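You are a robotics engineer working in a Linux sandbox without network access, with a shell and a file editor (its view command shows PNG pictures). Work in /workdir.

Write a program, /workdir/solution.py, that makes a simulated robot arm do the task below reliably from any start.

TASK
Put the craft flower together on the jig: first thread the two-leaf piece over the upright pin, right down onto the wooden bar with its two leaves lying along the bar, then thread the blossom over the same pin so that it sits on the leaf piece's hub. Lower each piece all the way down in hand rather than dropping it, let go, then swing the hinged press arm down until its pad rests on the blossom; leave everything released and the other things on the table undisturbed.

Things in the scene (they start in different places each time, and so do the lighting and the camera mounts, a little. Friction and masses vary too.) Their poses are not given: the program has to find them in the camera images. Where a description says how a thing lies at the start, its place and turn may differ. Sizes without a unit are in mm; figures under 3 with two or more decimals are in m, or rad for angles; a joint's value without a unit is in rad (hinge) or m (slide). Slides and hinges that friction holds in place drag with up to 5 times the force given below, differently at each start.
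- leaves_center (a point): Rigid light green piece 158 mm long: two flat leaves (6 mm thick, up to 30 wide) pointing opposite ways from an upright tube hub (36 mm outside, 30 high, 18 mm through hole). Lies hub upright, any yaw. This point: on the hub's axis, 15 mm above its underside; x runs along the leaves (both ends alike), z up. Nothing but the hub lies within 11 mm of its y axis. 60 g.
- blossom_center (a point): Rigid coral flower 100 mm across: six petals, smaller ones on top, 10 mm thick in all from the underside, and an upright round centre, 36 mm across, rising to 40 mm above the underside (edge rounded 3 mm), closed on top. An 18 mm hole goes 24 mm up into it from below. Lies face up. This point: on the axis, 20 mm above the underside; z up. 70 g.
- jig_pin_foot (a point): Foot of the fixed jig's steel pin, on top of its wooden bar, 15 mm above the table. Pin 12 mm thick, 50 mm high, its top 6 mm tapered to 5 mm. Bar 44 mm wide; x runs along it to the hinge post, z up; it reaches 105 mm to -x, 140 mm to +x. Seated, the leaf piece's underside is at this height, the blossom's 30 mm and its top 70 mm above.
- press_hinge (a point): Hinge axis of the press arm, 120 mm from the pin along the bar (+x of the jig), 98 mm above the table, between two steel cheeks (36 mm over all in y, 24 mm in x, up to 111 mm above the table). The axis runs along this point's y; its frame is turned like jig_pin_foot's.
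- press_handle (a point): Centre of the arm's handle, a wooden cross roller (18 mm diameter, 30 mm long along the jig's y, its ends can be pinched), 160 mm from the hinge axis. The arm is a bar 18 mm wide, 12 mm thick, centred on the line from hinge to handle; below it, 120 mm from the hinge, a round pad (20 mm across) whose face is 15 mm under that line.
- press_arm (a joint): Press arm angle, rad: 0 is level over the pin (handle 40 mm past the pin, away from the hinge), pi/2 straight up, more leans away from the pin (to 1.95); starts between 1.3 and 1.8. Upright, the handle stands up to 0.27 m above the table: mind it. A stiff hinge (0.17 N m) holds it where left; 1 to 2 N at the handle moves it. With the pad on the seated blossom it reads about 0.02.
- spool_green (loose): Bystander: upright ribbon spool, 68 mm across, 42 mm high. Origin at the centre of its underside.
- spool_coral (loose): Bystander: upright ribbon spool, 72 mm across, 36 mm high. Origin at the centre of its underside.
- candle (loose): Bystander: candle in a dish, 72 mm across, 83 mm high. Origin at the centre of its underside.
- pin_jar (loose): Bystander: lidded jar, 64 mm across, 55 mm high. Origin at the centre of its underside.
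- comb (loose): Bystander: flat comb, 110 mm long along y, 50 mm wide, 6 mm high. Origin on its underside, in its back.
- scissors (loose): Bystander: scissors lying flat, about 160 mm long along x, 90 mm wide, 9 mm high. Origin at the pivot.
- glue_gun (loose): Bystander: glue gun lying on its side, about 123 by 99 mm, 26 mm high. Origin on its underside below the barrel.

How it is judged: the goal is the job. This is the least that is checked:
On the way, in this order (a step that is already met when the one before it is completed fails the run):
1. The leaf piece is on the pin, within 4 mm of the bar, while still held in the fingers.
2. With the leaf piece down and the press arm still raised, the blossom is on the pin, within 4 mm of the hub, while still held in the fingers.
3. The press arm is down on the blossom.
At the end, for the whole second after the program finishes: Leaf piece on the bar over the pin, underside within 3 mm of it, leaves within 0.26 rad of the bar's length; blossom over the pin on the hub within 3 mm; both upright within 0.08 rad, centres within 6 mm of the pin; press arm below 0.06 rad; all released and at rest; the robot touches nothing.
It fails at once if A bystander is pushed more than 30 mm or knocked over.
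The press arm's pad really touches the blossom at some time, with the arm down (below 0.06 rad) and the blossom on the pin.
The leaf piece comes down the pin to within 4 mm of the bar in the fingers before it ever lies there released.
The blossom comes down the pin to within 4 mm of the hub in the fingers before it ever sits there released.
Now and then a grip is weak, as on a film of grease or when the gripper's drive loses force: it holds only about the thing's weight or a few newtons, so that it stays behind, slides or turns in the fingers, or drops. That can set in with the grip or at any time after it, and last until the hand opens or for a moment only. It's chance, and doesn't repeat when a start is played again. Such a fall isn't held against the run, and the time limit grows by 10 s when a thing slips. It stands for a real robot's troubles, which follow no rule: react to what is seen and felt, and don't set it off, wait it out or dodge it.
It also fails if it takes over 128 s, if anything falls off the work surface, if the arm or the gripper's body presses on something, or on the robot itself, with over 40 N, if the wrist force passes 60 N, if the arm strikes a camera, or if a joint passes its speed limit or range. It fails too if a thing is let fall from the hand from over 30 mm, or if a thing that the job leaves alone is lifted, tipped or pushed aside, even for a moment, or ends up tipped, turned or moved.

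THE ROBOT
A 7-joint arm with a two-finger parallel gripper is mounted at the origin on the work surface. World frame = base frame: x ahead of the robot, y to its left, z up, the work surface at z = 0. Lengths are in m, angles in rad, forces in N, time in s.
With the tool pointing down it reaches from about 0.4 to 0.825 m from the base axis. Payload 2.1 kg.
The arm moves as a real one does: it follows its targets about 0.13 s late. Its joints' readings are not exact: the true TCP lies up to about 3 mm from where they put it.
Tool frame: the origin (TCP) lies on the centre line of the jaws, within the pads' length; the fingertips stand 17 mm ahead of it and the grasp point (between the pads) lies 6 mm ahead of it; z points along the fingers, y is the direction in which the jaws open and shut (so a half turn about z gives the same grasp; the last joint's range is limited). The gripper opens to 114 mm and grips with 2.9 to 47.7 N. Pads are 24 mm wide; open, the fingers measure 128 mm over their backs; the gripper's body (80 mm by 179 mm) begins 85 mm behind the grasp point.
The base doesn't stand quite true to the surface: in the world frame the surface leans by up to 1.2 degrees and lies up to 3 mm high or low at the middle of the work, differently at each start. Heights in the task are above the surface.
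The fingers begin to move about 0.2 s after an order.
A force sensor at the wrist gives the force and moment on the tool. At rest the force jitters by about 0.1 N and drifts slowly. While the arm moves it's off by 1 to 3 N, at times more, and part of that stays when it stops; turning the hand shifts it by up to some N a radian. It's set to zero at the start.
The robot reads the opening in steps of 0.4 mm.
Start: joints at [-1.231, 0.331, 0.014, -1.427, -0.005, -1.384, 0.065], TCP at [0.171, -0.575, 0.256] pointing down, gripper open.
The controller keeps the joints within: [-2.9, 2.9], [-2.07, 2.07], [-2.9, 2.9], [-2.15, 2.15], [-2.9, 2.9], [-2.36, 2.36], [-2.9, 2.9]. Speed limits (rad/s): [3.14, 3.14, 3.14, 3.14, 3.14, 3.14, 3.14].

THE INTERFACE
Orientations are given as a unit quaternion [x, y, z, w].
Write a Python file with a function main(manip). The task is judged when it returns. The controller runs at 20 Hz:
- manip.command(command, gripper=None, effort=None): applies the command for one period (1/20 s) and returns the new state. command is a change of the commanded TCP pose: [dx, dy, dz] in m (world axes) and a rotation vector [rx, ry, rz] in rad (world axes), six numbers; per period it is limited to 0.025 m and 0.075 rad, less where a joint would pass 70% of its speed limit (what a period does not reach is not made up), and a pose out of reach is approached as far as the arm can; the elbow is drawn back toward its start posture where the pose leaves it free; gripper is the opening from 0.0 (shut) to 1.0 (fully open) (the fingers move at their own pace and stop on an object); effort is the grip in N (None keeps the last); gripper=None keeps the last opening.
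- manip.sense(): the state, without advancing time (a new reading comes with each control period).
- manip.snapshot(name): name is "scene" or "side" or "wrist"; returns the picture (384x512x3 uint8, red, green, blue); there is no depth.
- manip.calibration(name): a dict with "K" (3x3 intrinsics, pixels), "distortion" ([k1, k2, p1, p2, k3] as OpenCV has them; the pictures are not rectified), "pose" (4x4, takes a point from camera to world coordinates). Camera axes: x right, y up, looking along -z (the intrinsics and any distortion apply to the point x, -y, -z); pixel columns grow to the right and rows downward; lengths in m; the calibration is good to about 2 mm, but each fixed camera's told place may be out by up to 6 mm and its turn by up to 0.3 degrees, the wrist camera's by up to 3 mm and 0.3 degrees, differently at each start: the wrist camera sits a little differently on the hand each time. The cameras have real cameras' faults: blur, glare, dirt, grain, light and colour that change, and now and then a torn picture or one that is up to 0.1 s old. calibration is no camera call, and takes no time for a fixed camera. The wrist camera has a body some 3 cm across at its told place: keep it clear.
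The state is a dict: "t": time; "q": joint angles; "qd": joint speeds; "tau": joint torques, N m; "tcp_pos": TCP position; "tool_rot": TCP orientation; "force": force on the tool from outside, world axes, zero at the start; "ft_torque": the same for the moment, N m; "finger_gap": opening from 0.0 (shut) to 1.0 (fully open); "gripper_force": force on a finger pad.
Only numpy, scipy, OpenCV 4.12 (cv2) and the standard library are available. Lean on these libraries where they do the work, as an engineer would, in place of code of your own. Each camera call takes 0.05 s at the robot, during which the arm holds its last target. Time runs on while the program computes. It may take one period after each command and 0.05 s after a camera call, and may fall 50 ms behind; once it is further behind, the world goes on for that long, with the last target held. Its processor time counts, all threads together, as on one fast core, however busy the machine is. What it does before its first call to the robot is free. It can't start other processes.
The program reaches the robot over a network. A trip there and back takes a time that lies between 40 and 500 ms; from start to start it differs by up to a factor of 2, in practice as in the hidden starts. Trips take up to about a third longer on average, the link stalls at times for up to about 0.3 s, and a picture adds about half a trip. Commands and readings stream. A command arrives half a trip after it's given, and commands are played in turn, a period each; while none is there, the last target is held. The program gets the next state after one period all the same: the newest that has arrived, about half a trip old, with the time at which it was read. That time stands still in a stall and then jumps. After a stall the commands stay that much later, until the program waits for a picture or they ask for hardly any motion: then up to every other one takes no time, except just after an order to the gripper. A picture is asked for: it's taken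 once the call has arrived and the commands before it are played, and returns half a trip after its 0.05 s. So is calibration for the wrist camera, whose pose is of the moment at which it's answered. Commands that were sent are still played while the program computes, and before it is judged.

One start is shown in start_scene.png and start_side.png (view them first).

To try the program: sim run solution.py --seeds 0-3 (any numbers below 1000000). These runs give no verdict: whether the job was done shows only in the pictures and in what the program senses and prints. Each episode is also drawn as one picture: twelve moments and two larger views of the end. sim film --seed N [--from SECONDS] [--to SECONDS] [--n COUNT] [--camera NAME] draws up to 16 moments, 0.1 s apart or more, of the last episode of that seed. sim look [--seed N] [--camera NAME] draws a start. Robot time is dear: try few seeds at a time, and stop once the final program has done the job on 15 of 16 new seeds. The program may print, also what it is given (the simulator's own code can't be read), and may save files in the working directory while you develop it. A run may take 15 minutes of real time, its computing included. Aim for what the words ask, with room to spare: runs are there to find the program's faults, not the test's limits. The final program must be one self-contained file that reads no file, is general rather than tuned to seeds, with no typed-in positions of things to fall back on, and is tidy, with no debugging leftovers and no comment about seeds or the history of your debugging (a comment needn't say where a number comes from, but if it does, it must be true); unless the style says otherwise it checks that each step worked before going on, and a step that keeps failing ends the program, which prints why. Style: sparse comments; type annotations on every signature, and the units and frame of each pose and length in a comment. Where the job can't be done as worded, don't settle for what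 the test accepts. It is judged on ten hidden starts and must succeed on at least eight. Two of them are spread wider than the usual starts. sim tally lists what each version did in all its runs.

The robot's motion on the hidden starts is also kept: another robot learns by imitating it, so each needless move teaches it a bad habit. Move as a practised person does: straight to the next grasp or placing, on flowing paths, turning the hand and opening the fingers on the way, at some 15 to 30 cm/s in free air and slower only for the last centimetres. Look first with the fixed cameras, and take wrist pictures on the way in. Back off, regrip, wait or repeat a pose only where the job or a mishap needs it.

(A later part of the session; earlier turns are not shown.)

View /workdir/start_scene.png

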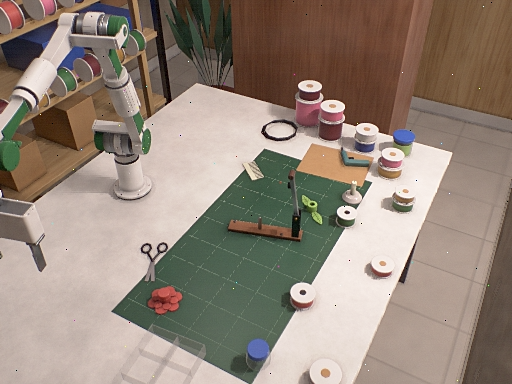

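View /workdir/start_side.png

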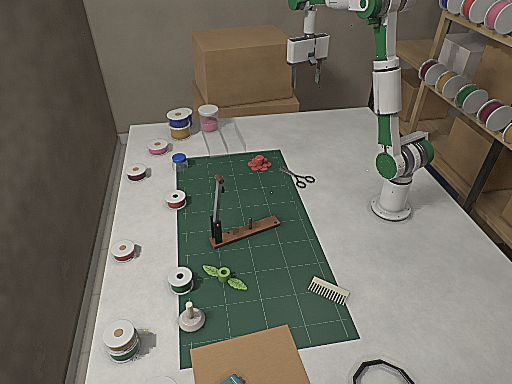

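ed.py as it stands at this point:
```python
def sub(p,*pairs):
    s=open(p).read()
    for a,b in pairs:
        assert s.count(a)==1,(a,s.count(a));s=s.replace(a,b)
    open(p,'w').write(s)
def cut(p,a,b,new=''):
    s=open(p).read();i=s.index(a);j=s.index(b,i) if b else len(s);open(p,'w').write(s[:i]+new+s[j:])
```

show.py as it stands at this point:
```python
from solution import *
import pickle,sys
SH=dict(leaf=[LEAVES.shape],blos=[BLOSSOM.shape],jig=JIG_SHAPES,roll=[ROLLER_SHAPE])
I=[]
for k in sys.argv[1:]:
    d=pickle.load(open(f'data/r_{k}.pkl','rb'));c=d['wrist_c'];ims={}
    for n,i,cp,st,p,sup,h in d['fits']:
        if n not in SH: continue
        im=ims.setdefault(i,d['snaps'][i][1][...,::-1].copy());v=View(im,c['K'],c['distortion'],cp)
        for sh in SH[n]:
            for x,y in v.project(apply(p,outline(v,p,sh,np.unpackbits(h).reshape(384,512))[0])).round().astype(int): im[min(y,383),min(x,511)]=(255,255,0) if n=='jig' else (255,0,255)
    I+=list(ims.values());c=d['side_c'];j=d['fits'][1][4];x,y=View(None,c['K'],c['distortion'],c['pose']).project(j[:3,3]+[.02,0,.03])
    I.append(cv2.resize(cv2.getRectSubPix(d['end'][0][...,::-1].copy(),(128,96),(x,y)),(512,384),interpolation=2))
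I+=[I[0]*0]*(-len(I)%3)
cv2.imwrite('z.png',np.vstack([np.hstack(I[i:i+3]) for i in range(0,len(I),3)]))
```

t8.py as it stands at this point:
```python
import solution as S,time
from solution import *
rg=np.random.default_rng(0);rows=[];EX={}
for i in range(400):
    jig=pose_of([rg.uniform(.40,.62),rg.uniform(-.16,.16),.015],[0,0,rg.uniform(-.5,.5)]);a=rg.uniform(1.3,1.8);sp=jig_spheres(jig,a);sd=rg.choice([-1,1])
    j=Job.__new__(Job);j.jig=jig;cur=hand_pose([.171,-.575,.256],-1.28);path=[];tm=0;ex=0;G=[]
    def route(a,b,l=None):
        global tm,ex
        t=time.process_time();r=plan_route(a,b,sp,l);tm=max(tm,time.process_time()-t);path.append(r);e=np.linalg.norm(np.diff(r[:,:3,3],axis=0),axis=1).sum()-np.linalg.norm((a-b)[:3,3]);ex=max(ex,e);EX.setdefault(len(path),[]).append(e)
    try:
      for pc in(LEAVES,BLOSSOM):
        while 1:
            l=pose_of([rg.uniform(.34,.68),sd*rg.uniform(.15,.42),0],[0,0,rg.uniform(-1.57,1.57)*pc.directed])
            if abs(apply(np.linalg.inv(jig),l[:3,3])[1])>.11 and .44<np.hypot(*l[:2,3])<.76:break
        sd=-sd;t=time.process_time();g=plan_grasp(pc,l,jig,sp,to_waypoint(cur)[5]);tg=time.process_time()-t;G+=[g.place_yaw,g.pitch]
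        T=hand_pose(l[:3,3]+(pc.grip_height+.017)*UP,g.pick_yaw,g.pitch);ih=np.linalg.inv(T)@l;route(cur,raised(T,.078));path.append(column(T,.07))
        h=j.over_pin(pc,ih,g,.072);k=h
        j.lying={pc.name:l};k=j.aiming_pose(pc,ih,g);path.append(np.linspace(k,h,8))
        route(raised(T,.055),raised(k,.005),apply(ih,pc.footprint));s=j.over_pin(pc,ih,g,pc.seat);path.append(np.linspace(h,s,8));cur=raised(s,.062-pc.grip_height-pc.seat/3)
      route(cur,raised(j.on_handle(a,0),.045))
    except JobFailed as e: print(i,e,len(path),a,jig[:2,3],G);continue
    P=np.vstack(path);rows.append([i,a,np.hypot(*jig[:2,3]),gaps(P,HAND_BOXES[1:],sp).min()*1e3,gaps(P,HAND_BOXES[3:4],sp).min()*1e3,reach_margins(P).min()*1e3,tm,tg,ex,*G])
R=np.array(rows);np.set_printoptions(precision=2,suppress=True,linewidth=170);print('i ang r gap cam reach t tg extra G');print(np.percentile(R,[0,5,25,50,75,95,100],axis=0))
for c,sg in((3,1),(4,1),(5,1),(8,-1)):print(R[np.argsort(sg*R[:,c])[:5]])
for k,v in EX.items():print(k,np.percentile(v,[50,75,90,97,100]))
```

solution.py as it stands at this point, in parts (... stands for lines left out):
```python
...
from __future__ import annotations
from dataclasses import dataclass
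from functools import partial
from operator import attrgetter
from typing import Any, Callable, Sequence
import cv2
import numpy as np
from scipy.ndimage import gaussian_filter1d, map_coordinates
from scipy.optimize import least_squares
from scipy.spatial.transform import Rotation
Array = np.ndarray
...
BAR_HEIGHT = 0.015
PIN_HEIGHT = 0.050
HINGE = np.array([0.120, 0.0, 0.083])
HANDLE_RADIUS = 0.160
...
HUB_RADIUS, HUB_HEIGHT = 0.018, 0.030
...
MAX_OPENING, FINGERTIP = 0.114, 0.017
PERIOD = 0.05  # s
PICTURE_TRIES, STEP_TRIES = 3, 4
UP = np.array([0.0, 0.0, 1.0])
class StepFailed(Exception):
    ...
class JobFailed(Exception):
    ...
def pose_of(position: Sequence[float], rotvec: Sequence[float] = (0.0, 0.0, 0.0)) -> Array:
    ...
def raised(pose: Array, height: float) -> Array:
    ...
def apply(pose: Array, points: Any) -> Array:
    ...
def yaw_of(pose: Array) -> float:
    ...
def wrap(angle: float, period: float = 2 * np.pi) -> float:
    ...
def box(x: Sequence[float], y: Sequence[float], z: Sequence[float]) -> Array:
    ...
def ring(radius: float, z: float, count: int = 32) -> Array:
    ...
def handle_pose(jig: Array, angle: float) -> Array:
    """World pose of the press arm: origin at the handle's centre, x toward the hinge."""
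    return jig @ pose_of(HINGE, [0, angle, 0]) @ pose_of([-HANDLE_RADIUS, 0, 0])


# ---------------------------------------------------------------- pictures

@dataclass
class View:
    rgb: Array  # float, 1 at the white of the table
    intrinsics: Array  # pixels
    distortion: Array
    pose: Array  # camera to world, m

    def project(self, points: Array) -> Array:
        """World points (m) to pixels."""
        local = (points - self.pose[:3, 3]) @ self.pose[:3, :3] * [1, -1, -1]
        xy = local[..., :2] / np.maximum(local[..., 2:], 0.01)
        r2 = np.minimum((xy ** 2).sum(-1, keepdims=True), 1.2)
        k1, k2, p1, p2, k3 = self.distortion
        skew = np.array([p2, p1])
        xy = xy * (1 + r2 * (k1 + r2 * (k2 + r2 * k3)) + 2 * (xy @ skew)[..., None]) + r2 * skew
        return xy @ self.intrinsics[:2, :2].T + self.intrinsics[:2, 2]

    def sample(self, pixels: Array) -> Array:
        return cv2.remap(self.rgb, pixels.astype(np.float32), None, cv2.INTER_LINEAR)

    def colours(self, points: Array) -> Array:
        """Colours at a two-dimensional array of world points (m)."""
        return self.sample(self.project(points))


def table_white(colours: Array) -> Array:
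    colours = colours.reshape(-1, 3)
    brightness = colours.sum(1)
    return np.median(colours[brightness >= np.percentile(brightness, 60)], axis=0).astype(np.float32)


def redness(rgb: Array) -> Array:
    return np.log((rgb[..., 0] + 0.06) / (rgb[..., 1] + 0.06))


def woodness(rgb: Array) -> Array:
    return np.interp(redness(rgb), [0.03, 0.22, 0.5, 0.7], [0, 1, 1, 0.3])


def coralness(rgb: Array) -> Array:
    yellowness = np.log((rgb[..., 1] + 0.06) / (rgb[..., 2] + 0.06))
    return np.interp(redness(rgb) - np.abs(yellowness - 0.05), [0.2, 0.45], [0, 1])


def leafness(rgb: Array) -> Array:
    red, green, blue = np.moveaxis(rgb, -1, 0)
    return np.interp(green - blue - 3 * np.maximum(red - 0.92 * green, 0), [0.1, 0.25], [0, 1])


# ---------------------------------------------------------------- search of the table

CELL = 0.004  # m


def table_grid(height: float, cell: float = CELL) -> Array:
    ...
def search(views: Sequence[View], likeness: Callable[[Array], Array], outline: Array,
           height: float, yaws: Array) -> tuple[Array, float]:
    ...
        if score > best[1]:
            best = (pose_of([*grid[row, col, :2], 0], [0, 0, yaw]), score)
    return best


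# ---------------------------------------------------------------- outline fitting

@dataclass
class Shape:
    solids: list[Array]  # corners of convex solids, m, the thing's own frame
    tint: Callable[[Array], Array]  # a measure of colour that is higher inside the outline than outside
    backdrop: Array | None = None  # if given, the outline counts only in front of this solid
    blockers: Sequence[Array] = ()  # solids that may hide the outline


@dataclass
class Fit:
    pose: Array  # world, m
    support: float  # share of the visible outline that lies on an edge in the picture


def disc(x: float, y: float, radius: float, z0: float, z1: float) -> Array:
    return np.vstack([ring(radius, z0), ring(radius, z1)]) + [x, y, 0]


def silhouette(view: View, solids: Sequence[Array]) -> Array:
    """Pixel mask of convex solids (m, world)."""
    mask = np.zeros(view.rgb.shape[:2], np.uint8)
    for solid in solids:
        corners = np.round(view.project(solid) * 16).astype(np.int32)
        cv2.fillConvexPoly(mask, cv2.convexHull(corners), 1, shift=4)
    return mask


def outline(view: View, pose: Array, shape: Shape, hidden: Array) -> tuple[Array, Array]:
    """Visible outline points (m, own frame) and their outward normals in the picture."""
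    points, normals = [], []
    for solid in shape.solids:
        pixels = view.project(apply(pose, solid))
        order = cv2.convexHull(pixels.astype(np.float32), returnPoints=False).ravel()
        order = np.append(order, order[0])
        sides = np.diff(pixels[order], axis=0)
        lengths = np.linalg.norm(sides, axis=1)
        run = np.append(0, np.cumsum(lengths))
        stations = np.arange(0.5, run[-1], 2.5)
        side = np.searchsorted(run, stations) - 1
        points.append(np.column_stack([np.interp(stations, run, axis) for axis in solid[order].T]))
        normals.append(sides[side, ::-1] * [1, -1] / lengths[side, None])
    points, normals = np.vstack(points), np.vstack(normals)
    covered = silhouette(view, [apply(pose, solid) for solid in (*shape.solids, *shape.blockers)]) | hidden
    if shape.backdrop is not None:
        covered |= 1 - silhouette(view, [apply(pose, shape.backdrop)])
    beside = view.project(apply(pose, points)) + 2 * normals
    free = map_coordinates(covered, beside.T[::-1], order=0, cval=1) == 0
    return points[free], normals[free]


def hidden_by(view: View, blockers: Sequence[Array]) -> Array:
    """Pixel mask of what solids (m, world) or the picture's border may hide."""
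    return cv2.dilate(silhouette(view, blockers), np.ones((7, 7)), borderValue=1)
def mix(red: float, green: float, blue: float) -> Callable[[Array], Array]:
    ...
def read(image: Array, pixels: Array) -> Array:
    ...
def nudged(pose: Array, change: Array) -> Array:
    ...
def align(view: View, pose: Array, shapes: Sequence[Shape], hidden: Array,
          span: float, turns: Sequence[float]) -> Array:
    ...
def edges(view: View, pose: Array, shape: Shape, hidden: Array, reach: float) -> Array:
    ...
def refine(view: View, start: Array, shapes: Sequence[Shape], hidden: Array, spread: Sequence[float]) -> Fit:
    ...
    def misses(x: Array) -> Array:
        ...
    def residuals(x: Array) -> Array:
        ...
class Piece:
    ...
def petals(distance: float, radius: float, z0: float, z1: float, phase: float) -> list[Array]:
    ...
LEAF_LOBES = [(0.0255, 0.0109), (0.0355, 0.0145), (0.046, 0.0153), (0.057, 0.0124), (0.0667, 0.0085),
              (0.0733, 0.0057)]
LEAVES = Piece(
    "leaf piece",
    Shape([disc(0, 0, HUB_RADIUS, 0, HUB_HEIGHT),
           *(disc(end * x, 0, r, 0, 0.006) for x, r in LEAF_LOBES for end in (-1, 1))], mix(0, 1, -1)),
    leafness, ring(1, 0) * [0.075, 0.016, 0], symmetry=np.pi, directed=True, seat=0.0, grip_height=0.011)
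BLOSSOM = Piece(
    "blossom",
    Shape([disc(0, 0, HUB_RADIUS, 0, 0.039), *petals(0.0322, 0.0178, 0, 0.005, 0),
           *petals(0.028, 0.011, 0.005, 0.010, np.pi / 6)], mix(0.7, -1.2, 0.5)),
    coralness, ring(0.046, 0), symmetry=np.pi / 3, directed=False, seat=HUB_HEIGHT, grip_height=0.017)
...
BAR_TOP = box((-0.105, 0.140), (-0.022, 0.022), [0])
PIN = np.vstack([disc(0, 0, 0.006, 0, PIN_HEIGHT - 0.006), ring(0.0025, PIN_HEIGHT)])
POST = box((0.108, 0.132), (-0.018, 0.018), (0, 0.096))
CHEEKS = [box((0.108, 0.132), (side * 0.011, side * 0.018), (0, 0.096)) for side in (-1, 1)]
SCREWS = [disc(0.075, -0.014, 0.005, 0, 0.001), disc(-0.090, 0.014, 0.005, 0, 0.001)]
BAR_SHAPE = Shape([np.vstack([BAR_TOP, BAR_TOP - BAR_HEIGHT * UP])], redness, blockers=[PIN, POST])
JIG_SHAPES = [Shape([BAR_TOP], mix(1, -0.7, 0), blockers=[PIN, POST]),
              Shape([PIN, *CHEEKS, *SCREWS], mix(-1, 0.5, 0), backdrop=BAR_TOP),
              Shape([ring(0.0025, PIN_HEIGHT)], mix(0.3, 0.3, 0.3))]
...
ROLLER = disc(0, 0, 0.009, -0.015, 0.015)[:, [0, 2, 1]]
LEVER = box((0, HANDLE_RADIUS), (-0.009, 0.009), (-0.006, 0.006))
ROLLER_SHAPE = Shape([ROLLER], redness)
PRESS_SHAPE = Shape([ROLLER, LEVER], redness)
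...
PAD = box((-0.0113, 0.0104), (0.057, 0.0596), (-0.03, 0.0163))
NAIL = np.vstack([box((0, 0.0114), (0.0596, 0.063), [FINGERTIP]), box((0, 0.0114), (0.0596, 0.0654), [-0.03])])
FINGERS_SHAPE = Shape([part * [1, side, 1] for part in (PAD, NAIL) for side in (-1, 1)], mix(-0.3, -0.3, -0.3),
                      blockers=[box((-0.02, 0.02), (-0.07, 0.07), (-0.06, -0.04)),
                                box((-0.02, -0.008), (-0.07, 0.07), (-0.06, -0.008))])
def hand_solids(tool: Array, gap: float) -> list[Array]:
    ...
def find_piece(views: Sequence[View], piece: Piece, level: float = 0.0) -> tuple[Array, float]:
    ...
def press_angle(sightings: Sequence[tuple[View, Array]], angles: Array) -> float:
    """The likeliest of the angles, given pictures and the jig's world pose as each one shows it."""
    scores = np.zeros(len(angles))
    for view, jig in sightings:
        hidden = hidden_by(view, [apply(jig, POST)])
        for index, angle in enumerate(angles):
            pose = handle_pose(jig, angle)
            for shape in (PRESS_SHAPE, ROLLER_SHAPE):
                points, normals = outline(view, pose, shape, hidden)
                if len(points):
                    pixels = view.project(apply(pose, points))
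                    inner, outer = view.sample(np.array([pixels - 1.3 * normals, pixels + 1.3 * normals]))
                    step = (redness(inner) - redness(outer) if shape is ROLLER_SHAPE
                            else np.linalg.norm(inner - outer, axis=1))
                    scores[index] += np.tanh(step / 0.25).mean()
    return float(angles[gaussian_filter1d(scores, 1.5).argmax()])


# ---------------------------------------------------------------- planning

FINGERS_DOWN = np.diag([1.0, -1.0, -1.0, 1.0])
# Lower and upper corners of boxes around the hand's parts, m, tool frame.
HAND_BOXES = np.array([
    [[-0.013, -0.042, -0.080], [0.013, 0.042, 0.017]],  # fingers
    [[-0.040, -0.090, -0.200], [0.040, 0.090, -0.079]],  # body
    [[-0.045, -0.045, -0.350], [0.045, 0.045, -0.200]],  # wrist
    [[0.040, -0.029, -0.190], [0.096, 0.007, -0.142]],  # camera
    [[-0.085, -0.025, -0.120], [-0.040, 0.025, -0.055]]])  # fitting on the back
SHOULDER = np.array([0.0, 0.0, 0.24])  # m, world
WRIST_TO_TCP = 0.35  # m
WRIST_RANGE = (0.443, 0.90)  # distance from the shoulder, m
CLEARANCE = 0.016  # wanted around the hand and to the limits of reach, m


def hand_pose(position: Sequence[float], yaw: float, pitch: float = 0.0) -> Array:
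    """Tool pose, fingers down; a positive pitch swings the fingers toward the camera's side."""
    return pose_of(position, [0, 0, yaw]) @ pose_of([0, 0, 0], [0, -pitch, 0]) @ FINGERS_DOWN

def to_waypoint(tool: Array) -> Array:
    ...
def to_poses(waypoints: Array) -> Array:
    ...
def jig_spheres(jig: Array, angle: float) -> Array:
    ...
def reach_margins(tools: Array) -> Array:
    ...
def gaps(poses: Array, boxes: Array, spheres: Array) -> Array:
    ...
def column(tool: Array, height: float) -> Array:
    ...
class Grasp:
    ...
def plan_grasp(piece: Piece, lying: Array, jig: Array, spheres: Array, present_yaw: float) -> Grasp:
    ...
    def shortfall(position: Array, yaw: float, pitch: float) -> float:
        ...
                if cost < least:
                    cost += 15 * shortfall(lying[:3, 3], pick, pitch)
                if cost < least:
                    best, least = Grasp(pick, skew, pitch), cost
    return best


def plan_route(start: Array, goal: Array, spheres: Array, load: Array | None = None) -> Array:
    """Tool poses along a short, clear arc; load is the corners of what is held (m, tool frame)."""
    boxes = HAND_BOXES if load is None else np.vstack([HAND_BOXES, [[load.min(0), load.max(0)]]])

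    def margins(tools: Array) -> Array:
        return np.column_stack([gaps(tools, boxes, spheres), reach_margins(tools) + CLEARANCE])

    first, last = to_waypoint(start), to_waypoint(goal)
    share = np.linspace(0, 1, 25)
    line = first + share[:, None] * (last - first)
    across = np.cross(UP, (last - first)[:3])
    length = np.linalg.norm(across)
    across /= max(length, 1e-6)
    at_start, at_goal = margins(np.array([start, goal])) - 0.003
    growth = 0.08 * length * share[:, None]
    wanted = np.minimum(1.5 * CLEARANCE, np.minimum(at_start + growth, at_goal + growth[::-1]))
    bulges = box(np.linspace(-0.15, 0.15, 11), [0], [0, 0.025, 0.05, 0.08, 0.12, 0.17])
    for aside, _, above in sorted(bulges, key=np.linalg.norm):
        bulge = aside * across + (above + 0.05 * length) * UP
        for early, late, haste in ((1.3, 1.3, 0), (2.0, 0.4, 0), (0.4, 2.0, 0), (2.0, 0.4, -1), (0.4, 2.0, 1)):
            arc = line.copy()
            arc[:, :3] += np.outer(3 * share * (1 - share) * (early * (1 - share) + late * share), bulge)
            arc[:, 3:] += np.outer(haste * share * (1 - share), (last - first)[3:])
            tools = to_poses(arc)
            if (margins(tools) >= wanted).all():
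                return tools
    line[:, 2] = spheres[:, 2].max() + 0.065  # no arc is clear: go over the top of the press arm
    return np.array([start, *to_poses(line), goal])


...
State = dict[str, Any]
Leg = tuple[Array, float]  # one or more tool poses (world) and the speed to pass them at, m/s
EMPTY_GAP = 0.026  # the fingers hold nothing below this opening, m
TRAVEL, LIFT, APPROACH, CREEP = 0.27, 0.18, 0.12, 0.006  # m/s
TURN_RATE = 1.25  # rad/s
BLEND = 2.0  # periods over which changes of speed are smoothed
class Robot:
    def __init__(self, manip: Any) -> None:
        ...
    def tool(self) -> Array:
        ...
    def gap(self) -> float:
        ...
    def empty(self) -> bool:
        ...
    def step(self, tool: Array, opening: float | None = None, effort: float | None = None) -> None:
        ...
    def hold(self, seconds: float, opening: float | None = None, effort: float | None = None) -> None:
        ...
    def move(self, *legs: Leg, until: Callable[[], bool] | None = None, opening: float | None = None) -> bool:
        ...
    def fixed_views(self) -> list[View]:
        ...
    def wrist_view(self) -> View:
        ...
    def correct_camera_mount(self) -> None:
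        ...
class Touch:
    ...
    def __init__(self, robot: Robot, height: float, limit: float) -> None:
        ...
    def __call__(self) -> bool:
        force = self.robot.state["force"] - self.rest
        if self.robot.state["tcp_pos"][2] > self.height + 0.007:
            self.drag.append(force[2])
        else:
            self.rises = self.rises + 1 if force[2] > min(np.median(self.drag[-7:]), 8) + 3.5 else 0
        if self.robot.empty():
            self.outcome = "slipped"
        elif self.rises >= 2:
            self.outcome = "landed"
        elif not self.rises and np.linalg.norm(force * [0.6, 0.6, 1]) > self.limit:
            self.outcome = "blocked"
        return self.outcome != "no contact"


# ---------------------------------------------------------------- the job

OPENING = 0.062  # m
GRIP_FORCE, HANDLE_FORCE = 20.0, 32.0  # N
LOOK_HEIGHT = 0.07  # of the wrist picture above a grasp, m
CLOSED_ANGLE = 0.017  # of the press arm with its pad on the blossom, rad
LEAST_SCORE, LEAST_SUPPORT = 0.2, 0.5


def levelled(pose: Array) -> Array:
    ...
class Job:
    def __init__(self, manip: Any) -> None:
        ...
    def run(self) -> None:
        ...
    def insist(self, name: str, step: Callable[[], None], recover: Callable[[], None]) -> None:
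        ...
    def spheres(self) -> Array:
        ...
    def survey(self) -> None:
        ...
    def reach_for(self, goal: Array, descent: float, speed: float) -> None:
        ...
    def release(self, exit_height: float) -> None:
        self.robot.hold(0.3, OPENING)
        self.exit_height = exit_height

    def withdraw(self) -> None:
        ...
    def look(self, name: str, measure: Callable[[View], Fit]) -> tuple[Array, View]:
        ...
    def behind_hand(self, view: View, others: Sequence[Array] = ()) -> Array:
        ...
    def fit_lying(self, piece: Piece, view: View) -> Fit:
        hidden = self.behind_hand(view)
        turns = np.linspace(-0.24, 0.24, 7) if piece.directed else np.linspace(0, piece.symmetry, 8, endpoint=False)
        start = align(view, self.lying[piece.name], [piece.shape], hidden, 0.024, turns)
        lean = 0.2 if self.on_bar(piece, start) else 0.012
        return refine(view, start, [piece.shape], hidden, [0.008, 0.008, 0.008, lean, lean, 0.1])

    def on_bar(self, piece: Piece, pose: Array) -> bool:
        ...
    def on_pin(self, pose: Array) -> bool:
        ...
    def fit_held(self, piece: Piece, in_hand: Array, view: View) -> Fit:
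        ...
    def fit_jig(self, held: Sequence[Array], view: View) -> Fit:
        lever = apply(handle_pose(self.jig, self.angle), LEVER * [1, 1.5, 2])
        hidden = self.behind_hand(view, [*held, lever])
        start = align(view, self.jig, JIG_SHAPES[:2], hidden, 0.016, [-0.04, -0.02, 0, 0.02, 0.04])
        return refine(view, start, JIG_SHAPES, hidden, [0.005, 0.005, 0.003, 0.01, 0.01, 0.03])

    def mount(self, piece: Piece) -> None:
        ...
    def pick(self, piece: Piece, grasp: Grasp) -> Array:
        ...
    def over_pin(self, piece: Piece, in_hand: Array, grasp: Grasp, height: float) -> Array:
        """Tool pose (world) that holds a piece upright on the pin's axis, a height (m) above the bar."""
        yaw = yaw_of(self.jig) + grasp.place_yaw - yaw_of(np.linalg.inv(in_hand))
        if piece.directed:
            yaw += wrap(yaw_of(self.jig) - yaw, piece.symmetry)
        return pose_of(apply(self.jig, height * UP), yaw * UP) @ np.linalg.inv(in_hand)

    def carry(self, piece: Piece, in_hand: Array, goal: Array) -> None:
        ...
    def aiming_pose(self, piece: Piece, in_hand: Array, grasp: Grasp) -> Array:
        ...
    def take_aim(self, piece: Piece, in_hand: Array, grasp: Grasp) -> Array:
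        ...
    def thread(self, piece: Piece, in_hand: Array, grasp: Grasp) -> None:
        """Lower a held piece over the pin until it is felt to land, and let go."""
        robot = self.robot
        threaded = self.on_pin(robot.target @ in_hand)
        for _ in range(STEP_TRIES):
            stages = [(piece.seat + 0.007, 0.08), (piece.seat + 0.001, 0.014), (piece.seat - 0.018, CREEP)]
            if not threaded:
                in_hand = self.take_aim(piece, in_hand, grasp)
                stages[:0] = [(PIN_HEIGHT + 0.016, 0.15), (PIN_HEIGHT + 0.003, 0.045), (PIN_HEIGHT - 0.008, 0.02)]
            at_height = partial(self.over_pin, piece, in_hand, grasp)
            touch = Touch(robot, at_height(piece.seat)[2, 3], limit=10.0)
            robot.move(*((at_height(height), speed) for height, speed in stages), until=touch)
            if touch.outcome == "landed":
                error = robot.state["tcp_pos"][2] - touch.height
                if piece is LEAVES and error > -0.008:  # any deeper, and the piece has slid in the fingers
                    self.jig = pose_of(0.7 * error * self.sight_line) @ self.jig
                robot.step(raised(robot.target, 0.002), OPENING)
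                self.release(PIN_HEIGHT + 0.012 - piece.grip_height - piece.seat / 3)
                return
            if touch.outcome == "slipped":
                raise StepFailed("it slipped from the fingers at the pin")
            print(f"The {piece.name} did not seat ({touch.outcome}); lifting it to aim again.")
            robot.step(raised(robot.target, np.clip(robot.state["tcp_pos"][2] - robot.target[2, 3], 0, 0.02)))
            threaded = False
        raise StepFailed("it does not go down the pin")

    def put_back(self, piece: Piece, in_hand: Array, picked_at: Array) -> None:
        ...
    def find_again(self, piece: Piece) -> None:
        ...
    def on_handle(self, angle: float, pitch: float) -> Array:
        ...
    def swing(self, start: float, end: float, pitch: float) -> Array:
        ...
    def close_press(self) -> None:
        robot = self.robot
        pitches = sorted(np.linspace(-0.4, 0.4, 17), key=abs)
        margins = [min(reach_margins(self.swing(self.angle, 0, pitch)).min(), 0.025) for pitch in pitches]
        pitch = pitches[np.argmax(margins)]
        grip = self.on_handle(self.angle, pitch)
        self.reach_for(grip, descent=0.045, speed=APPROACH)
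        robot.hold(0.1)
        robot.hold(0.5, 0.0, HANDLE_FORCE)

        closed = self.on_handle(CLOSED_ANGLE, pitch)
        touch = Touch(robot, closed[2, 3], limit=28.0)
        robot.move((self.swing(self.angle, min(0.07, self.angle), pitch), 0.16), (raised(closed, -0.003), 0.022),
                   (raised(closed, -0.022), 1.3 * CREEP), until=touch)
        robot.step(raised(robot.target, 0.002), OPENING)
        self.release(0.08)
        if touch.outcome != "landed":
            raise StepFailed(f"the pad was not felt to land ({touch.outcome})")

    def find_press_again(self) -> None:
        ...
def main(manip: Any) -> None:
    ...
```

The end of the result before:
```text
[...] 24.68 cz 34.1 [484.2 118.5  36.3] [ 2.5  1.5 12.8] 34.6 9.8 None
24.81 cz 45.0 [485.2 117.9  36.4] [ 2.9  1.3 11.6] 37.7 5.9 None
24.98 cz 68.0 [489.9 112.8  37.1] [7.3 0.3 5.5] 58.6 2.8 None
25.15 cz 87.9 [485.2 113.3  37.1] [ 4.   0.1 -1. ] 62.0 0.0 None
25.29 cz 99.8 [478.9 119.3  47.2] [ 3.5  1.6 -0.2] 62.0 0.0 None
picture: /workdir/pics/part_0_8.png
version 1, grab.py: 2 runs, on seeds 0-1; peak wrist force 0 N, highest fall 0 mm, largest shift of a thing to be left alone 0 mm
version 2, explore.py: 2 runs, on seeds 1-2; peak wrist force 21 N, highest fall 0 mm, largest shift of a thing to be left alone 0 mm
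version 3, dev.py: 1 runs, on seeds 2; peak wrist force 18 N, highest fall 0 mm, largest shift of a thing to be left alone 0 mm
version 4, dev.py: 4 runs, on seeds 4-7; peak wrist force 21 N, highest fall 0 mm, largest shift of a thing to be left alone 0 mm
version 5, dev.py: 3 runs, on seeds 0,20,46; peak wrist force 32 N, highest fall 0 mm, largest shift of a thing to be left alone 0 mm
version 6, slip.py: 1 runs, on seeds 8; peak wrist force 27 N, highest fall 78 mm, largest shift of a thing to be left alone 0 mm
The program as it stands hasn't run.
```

```bash
cd /workdir; cat > t9.py <<'E'
from solution import *
import pickle,glob,os,itertools
for f in sorted(glob.glob('data/r_*'),key=os.path.getmtime):
    d=pickle.load(open(f,'rb'));L=d['log'];o=[]
    for n,i,cp,st,p,sup,h in d['fits']:
        if n=='leaf':o.append('%.2f'%wrap(yaw_of(Rotation.from_quat(d['snaps'][i][2]['tool_rot']).as_matrix())-yaw_of(p),np.pi))
    G=[(k,len(list(g))) for k,g in itertools.groupby(['%.1f/%.0f'%(s['finger_gap']*114,s['gripper_force']) for c,s,g in L if s['gripper_force']>2])]
    print(f[7:12],o[:4],[k for k,n in G if n>12],'qd %.2f'%max(abs(s['qd']).max() for c,s,g in L))
E
python3 t9.py
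```

View /workdir/pics/part_0_8.png

```text
77835 ['-0.06', '0.00'] ['34.6/16', '35.8/16', '28.9/16', '28.5/16', '28.9/16', '29.7/16'] qd 0.89
21166 ['-0.06', '0.00'] ['34.6/20', '35.8/20', '29.7/25', '28.9/25'] qd 1.56
62580 ['-0.07', '-0.00'] ['34.6/20', '35.8/20', '29.7/25', '29.3/25'] qd 0.78
05710 ['0.04', '0.01'] ['34.6/20', '35.8/20', '29.7/25'] qd 1.48
92514 ['-0.06', '-0.01'] ['34.6/20', '35.8/20', '29.7/25', '29.3/25', '29.7/25'] qd 1.62
29110 ['-0.91', '-0.80'] ['34.6/20', '35.8/20', '29.7/32'] qd 1.22
75988 ['0.59', '0.52'] ['36.5/20', '35.8/20', '29.7/32', '29.3/32'] qd 1.11
07061 ['0.50', '0.51'] ['36.2/20', '35.8/20', '29.7/32', '29.3/32'] qd 1.09
36085 ['0.64', '0.43', '0.51', '0.80'] ['36.5/20', '34.6/20', '36.5/20', '34.6/10', '35.8/20', '29.7/32'] qd 1.83
```

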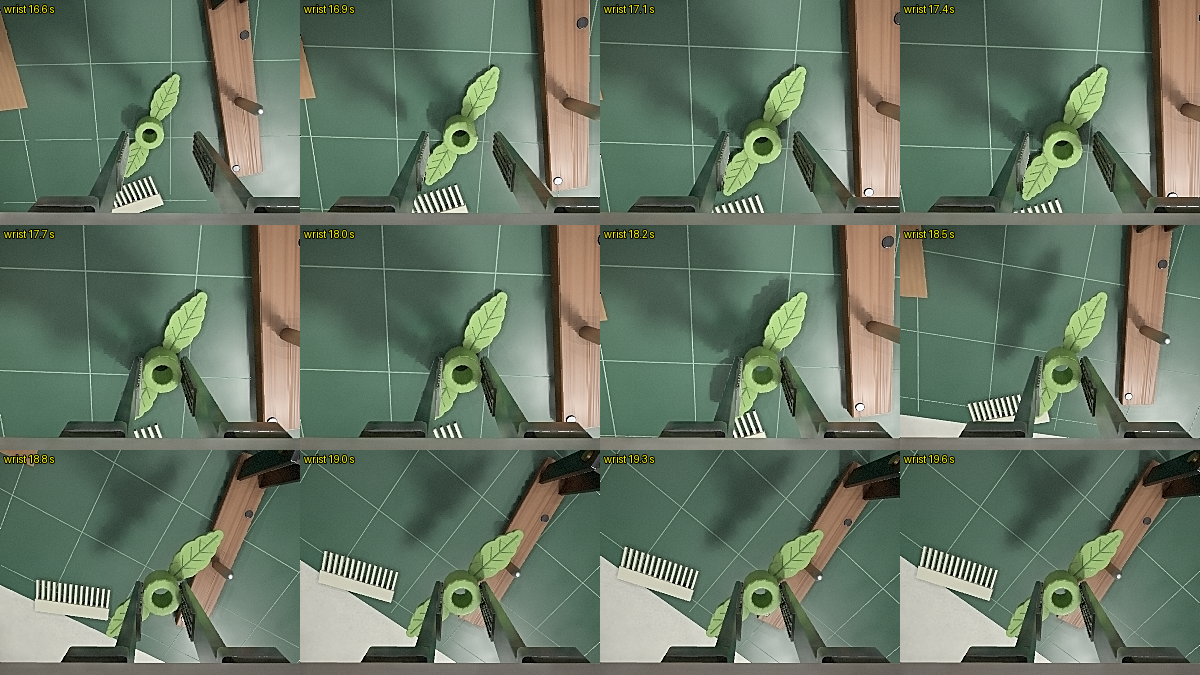

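```bash
cd /workdir; python3 - <<'E'
from ed import *
p='src/e_plan.py'
cut(p,'@dataclass\nclass Grasp','def plan_route','''@dataclass
class Grasp:
    pick_yaw: float  # of the hand, rad, world
    entry_yaw: float  # of the hand over the pin, rad, relative to the bar
    pitch: float  # rad


def twist_share(height: float) -> float:
    """How much of its last turn a piece has made at a height (m) above its seat."""
    return float(np.interp(height, TWIST_HEIGHTS, [1, 0]))


def plan_grasp(piece: Piece, lying: Array, jig: Array, spheres: Array, present_yaw: float) -> Grasp:
    """The grasp with the least turning that keeps hand and camera clear of the raised press arm."""
    side = np.sign(apply(np.linalg.inv(jig), lying[:3, 3])[1])
    bearing = np.arctan2(lying[1, 3], lying[0, 3])

    def crowding(position: Array, upper_yaw: float, lower_yaw: float, pitch: float) -> float:
        tools = np.array([hand_pose(position + (piece.grip_height + FINGERTIP + height) * UP,
                                    upper_yaw + twist_share(height) * (lower_yaw - upper_yaw), pitch)
                          for height in (0, 0.012, 0.03, 0.055, 0.08)])
        margins = np.append(gaps(tools, HAND_BOXES[1:], spheres).min(0), reach_margins(tools).min())
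        return 15 * float(np.sum(np.maximum(1 - margins / CLEARANCE, 0) ** 2))

    # Pairs of hand yaws relative to the bar, over the pin and once seated. The leaf piece's hub
    # has eight facets and can snap round in the fingers unless they lie flat on two of them.
    if piece.directed:
        skews = [(0, 0), *((entry, np.copysign(np.pi / 4, entry)) for entry in (0.4, 0.5, 0.6, -0.6, -0.7))]
    else:
        skews = [(skew, skew) for skew in np.linspace(-0.7, 0.7, 15)]
    best, least = Grasp(bearing, 0, 0), np.inf
    for pitch in np.linspace(-0.15, 0.2, 8):
        for entry, seated in skews:
            place = yaw_of(jig) + entry
            base = (1.2 * abs(pitch) + abs(seated) - 0.5 * side * seated
                    + crowding(apply(jig, piece.seat * UP), place, yaw_of(jig) + seated, pitch))
            picks = (yaw_of(lying) + seated + np.pi * np.arange(-2, 3) if piece.directed
                     else place + np.linspace(-1.5, 1.5, 11))
            for pick in picks[np.abs(picks - bearing) < 2.4]:
                cost = base + 0.2 * abs(pick - place) + 0.1 * abs(pick - present_yaw)
                if cost < least:
                    cost += crowding(lying[:3, 3], pick, pick, pitch)
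                if cost < least:
                    best, least = Grasp(pick, entry, pitch), cost
    return best


''')
sub(p,("CLEARANCE = 0.016","TWIST_HEIGHTS = (0.007, 0.028)  # above the seat, between which the leaves are turned along the bar, m\nCLEARANCE = 0.016"),
('[[-0.040, -0.090, -0.200]','[[-0.040, -0.090, -0.190]'),('[[-0.045, -0.045, -0.350], [0.045, 0.045, -0.200]]','[[-0.030, -0.030, -0.350], [0.030, 0.030, -0.190]]'),
('''        return self.outcome != "no contact"
''','''        return self.outcome != "no contact"

    def ease_off(self) -> None:
        """Take back the travel that was still on its way to the arm when the contact was felt."""
        overshoot = self.robot.state["tcp_pos"][2] - self.robot.target[2, 3]
        self.robot.step(raised(self.robot.target, np.clip(overshoot + 0.002, 0, 0.014)))
'''))
p='src/f_job.py';s=open(p).read().replace('place_yaw','entry_yaw');open(p,'w').write(s)
sub(p,('yaw += wrap(','yaw += twist_share(height - piece.seat) * wrap('),('20.0, 32.0','18.0, 32.0'),
('''            if touch.outcome == "landed":
                error = robot.state["tcp_pos"][2] - touch.height
''','''            error = robot.state["tcp_pos"][2] - touch.height
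            touch.ease_off()
            if touch.outcome == "landed":
'''),('''                robot.step(raised(robot.target, 0.002), OPENING)
''',''),('''        robot.step(raised(robot.target, 0.002), OPENING)
''','        touch.ease_off()\n'),
('''            robot.step(raised(robot.target, np.clip(robot.state["tcp_pos"][2] - robot.target[2, 3], 0, 0.02)))
''',''),('(PIN_HEIGHT - 0.008, 0.02)]','(PIN_HEIGHT - 0.008, 0.02),\n                              (max(TWIST_HEIGHTS[1], piece.seat + 0.007), 0.08)]'),
('hidden, 0.024, turns','hidden, 0.036, turns'),('hidden, 0.016, [-0.04','hidden, 0.024, [-0.04'),('self.robot.hold(0.3, OPENING)','self.robot.hold(0.35, OPENING)'))
sub('src/c_fit.py',('span, 17)','span, 25)'))
sub('harness.py',('place_yaw','entry_yaw'));s=open('t8.py').read().replace('place_yaw','entry_yaw').replace('np.linspace(h,s,8)','np.array([j.over_pin(pc,ih,g,z) for z in np.linspace(.072,pc.seat,12)])');open('t8.py','w').write(s)
E
cat src/*.py > solution.py; cat solution.py harness.py > dev.py; OPENBLAS_NUM_THREADS=1 python3 t8.py | sed -n '1,23p;29,40p'
for s in 12 37; do sim run dev.py --seeds $s; done | tee out.txt
cp dev.py slip.py; echo "INJECT={2:66,4:30}" >> slip.py; sim run slip.py --seeds 24 | tee -a out.txt;  python3 show.py $(awk '/^ *log /{print $2}' out.txt)
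```

View /workdir/z.png

```text
i ang r gap cam reach t tg extra G
[[  0.     1.3    0.4   -5.86   4.88 -10.53   0.01   0.03   0.02  -0.7   -0.1   -0.7   -0.05]
 [ 19.95   1.32   0.42   7.44  14.23   8.45   0.01   0.04   0.02  -0.7   -0.05  -0.31   0.  ]
 [ 99.75   1.42   0.46  14.45  15.8   15.25   0.02   0.05   0.02   0.     0.     0.     0.  ]
 [199.5    1.53   0.52  16.43  17.97  30.15   0.03   0.05   0.04   0.     0.05   0.     0.05]
 [299.25   1.68   0.57  19.88  21.16  54.55   0.04   0.06   0.05   0.5    0.1    0.3    0.1 ]
 [379.05   1.78   0.61  27.32  27.7   90.46   0.11   0.07   0.12   0.6    0.2    0.6    0.2 ]
 [399.     1.8    0.63  31.41  31.41 102.94   0.19   0.09   0.44   0.6    0.2    0.6    0.2 ]]
[[  5.     1.35   0.41  -5.86  14.49  10.81   0.06   0.07   0.08   0.6   -0.05   0.5    0.  ]
 [ 82.     1.35   0.4   -5.74  14.57  -4.51   0.06   0.06   0.11   0.6   -0.05   0.5   -0.05]
 [293.     1.36   0.41  -4.    15.77   5.04   0.04   0.06   0.07   0.6   -0.05   0.5   -0.05]
 [352.     1.38   0.42  -2.47  11.37  14.8    0.04   0.04   0.05  -0.7   -0.05   0.5   -0.05]
 [254.     1.38   0.42  -1.85  16.51   8.66   0.09   0.06   0.12   0.5   -0.05   0.5   -0.05]]
[[117.     1.32   0.44   4.88   4.88  -5.02   0.06   0.07   0.08  -0.7    0.1    0.6    0.05]
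 [ 70.     1.34   0.49   7.44   7.44   8.52   0.13   0.06   0.12  -0.7    0.2    0.5    0.  ]
 [ 90.     1.35   0.44   8.15   8.15 -10.53   0.04   0.06   0.05  -0.7    0.2    0.5    0.  ]
 [352.     1.38   0.42  -2.47  11.37  14.8    0.04   0.04   0.05  -0.7   -0.05   0.5   -0.05]
 [ 18.     1.39   0.42  -1.15  11.75   9.31   0.04   0.06   0.05  -0.7   -0.05   0.5   -0.05]]
[[ 90.     1.35   0.44   8.15   8.15 -10.53   0.04   0.06   0.05  -0.7    0.2    0.5    0.  ]
 [117.     1.32   0.44   4.88   4.88  -5.02   0.06   0.07   0.08  -0.7    0.1    0.6    0.05]
 [ 82.     1.35   0.4   -5.74  14.57  -4.51   0.06   0.06   0.11   0.6   -0.05   0.5   -0.05]
 [ 10.     1.47   0.43  16.35  20.27  -4.09   0.04   0.06   0.04  -0.7    0.     0.5    0.  ]
 [264.     1.39   0.4   -0.92  11.96   0.41   0.18   0.06   0.43  -0.7   -0.05   0.5   -0.05]]
1 [0.   0.01 0.01 0.03 0.27]
4 [0.   0.   0.01 0.02 0.13]
6 [0.01 0.02 0.07 0.16 0.44]
9 [0.01 0.02 0.05 0.11 0.43]
11 [0.04 0.05 0.06 0.08 0.08]
seed 12: ran (34.31 s, 0.52 s of it while the program computed)
  peaks (forces smoothed over 0.04 s; joint_speed as a share of its limit): {'wrist_N': 26.24, 'joint_speed': 0.41}
  printed:
    angle 1.44
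    2.0 fing [ 174.  -575.3  254.2] yaw -1.28 lean 0.004 sup 1.00
    grasp pick -2.53 place -0.70 pitch 0.00 lying [ 468. -252.    0.] jig [441.8 -29.8  15. ]
    5.2 leaf [ 464.4 -245.5    2.4] yaw 1.45 lean 0.006 sup 0.84
    9.4 leaf [373.3 -86.4  98. ] yaw 3.00 lean 0.029 sup 0.88
    9.5 jig [435.7 -25.4  14.3] yaw -0.21 lean 0.003 sup 0.57
    13.0 landed dz -2.1 [-0.5  0.8  9.2] drag -0.2
    grasp pick 0.29 place 0.50 pitch 0.00 lying [608. 328.   0.] jig [435.8 -24.8  12.8]
    16.8 blos [598.7 336.9  -2.8] yaw 0.76 lean 0.003 sup 0.97
    21.4 blos [436.9 -23.4  85.8] yaw 0.76 lean 0.020 sup 0.93
    23.5 landed dz 0.9 [-0.   0.   5.7] drag -0.1
    30.5 landed dz -9.6 [-4.4  5.9 12.6] drag 6.5
    The flower is assembled and the press is closed.
    log 36598
seed 12 drawn, picture: /workdir/pics/film_14_12.png
1 run
seed 37: ran (32.82 s, 0.32 s of it while the program computed)
  peaks (forces smoothed over 0.04 s; joint_speed as a share of its limit): {'wrist_N': 23.0, 'joint_speed': 0.32}
  printed:
    angle 1.42
    2.2 fing [ 172.6 -572.   251.3] yaw -1.28 lean 0.007 sup 0.99
    grasp pick 0.17 place 0.00 pitch 0.20 lying [ 468. -272.    0.] jig [580.1 -95.   15. ]
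    5.2 leaf [ 468.5 -264.7    4.6] yaw 0.23 lean 0.012 sup 0.94
    8.7 leaf [ 578.7 -167.4   87.7] yaw 0.14 lean 0.013 sup 0.80
    8.8 jig [575.8 -88.8  14.8] yaw 0.15 lean 0.006 sup 0.79
    11.9 landed dz 0.7 [-1.8  0.4  6.7] drag -0.1
    grasp pick 0.15 place 0.00 pitch 0.20 lying [416. 348.   0.] jig [575.9 -88.9  15.3]
    15.7 blos [405.6 351.   -6.5] yaw 0.43 lean 0.002 sup 0.96
    20.5 blos [579.1 -87.8  87.7] yaw 0.44 lean 0.022 sup 0.94
    22.9 landed dz -0.2 [-1.   0.2  5.4] drag 0.1
    29.0 landed dz -6.7 [-7.4  2.2 12.1] drag 5.1
    The flower is assembled and the press is closed.
    log 87512
seed 37 drawn, picture: /workdir/pics/film_15_37.png
1 run
seed 24: ran (24.42 s, 0.8 s of it while the program computed)
  peaks (forces smoothed over 0.04 s; joint_speed as a share of its limit): {'wrist_N': 1.44, 'joint_speed': 0.25}
  printed:
    angle 1.34
    2.5 fing [ 175.9 -574.6  249.7] yaw -1.28 lean 0.008 sup 0.96
    grasp pick 0.79 place 0.60 pitch 0.10 lying [ 456. -200.    0.] jig [488.2 -86.8  15. ]
    5.8 leaf [ 461.  -188.2   -0.8] yaw -0.11 lean 0.001 sup 0.33
    6.6 leaf [ 458.8 -187.9   -2.3] yaw -0.10 lean 0.003 sup 0.34
    7.4 leaf [ 458.7 -187.9   -2.7] yaw -0.10 lean 0.001 sup 0.37
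    Trouble mounting the leaf piece: the wrist camera does not show the leaf piece. Trying again.
    grasp pick 0.79 place 0.60 pitch 0.10 lying [ 456. -200.    0.] jig [488.2 -86.8  15. ]
    10.6 leaf [ 459.1 -187.9   -2.3] yaw -0.11 lean 0.002 sup 0.35
    11.4 leaf [ 459.  -187.8   -2.1] yaw -0.11 lean 0.001 sup 0.39
    12.2 leaf [ 459.1 -187.8   -1.8] yaw -0.11 lean 0.001 sup 0.31
    Trouble mounting the leaf piece: the wrist camera does not show the leaf piece. Trying again.
    grasp pick 0.79 place 0.60 pitch 0.10 lying [ 456. -200.    0.] jig [488.2 -86.8  15. ]
    15.3 leaf [ 459.3 -188.1   -2.3] yaw -0.11 lean 0.001 sup 0.36
    16.1 leaf [ 459.4 -187.7   -1.2] yaw -0.10 lean 0.001 sup 0.37
    16.9 leaf [ 458.3 -188.    -3.4] yaw -0.10 lean 0.002 sup 0.37
    Trouble mounting the leaf piece: the wrist camera does not show the leaf piece. Trying again.
    grasp pick 0.79 place 0.60 pitch 0.10 lying [ 456. -200.    0.] jig [488.2 -86.8  15. ]
    20.0 leaf [ 4.594e+02 -1.874e+02 -4.000e-01] yaw -0.11 lean 0.001 sup 0.30
    20.8 leaf [ 458.7 -187.8   -2.2] yaw -0.10 lean 0.002 sup 0.36
    21.8 leaf [ 459.8 -188.    -1.6] yaw -0.11 lean 0.002 sup 0.33
    Stopped: mounting the leaf piece keeps failing: the wrist camera does not show the leaf piece.
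    log 22890
seed 24 drawn, picture: /workdir/pics/film_16_24.png
1 run
```

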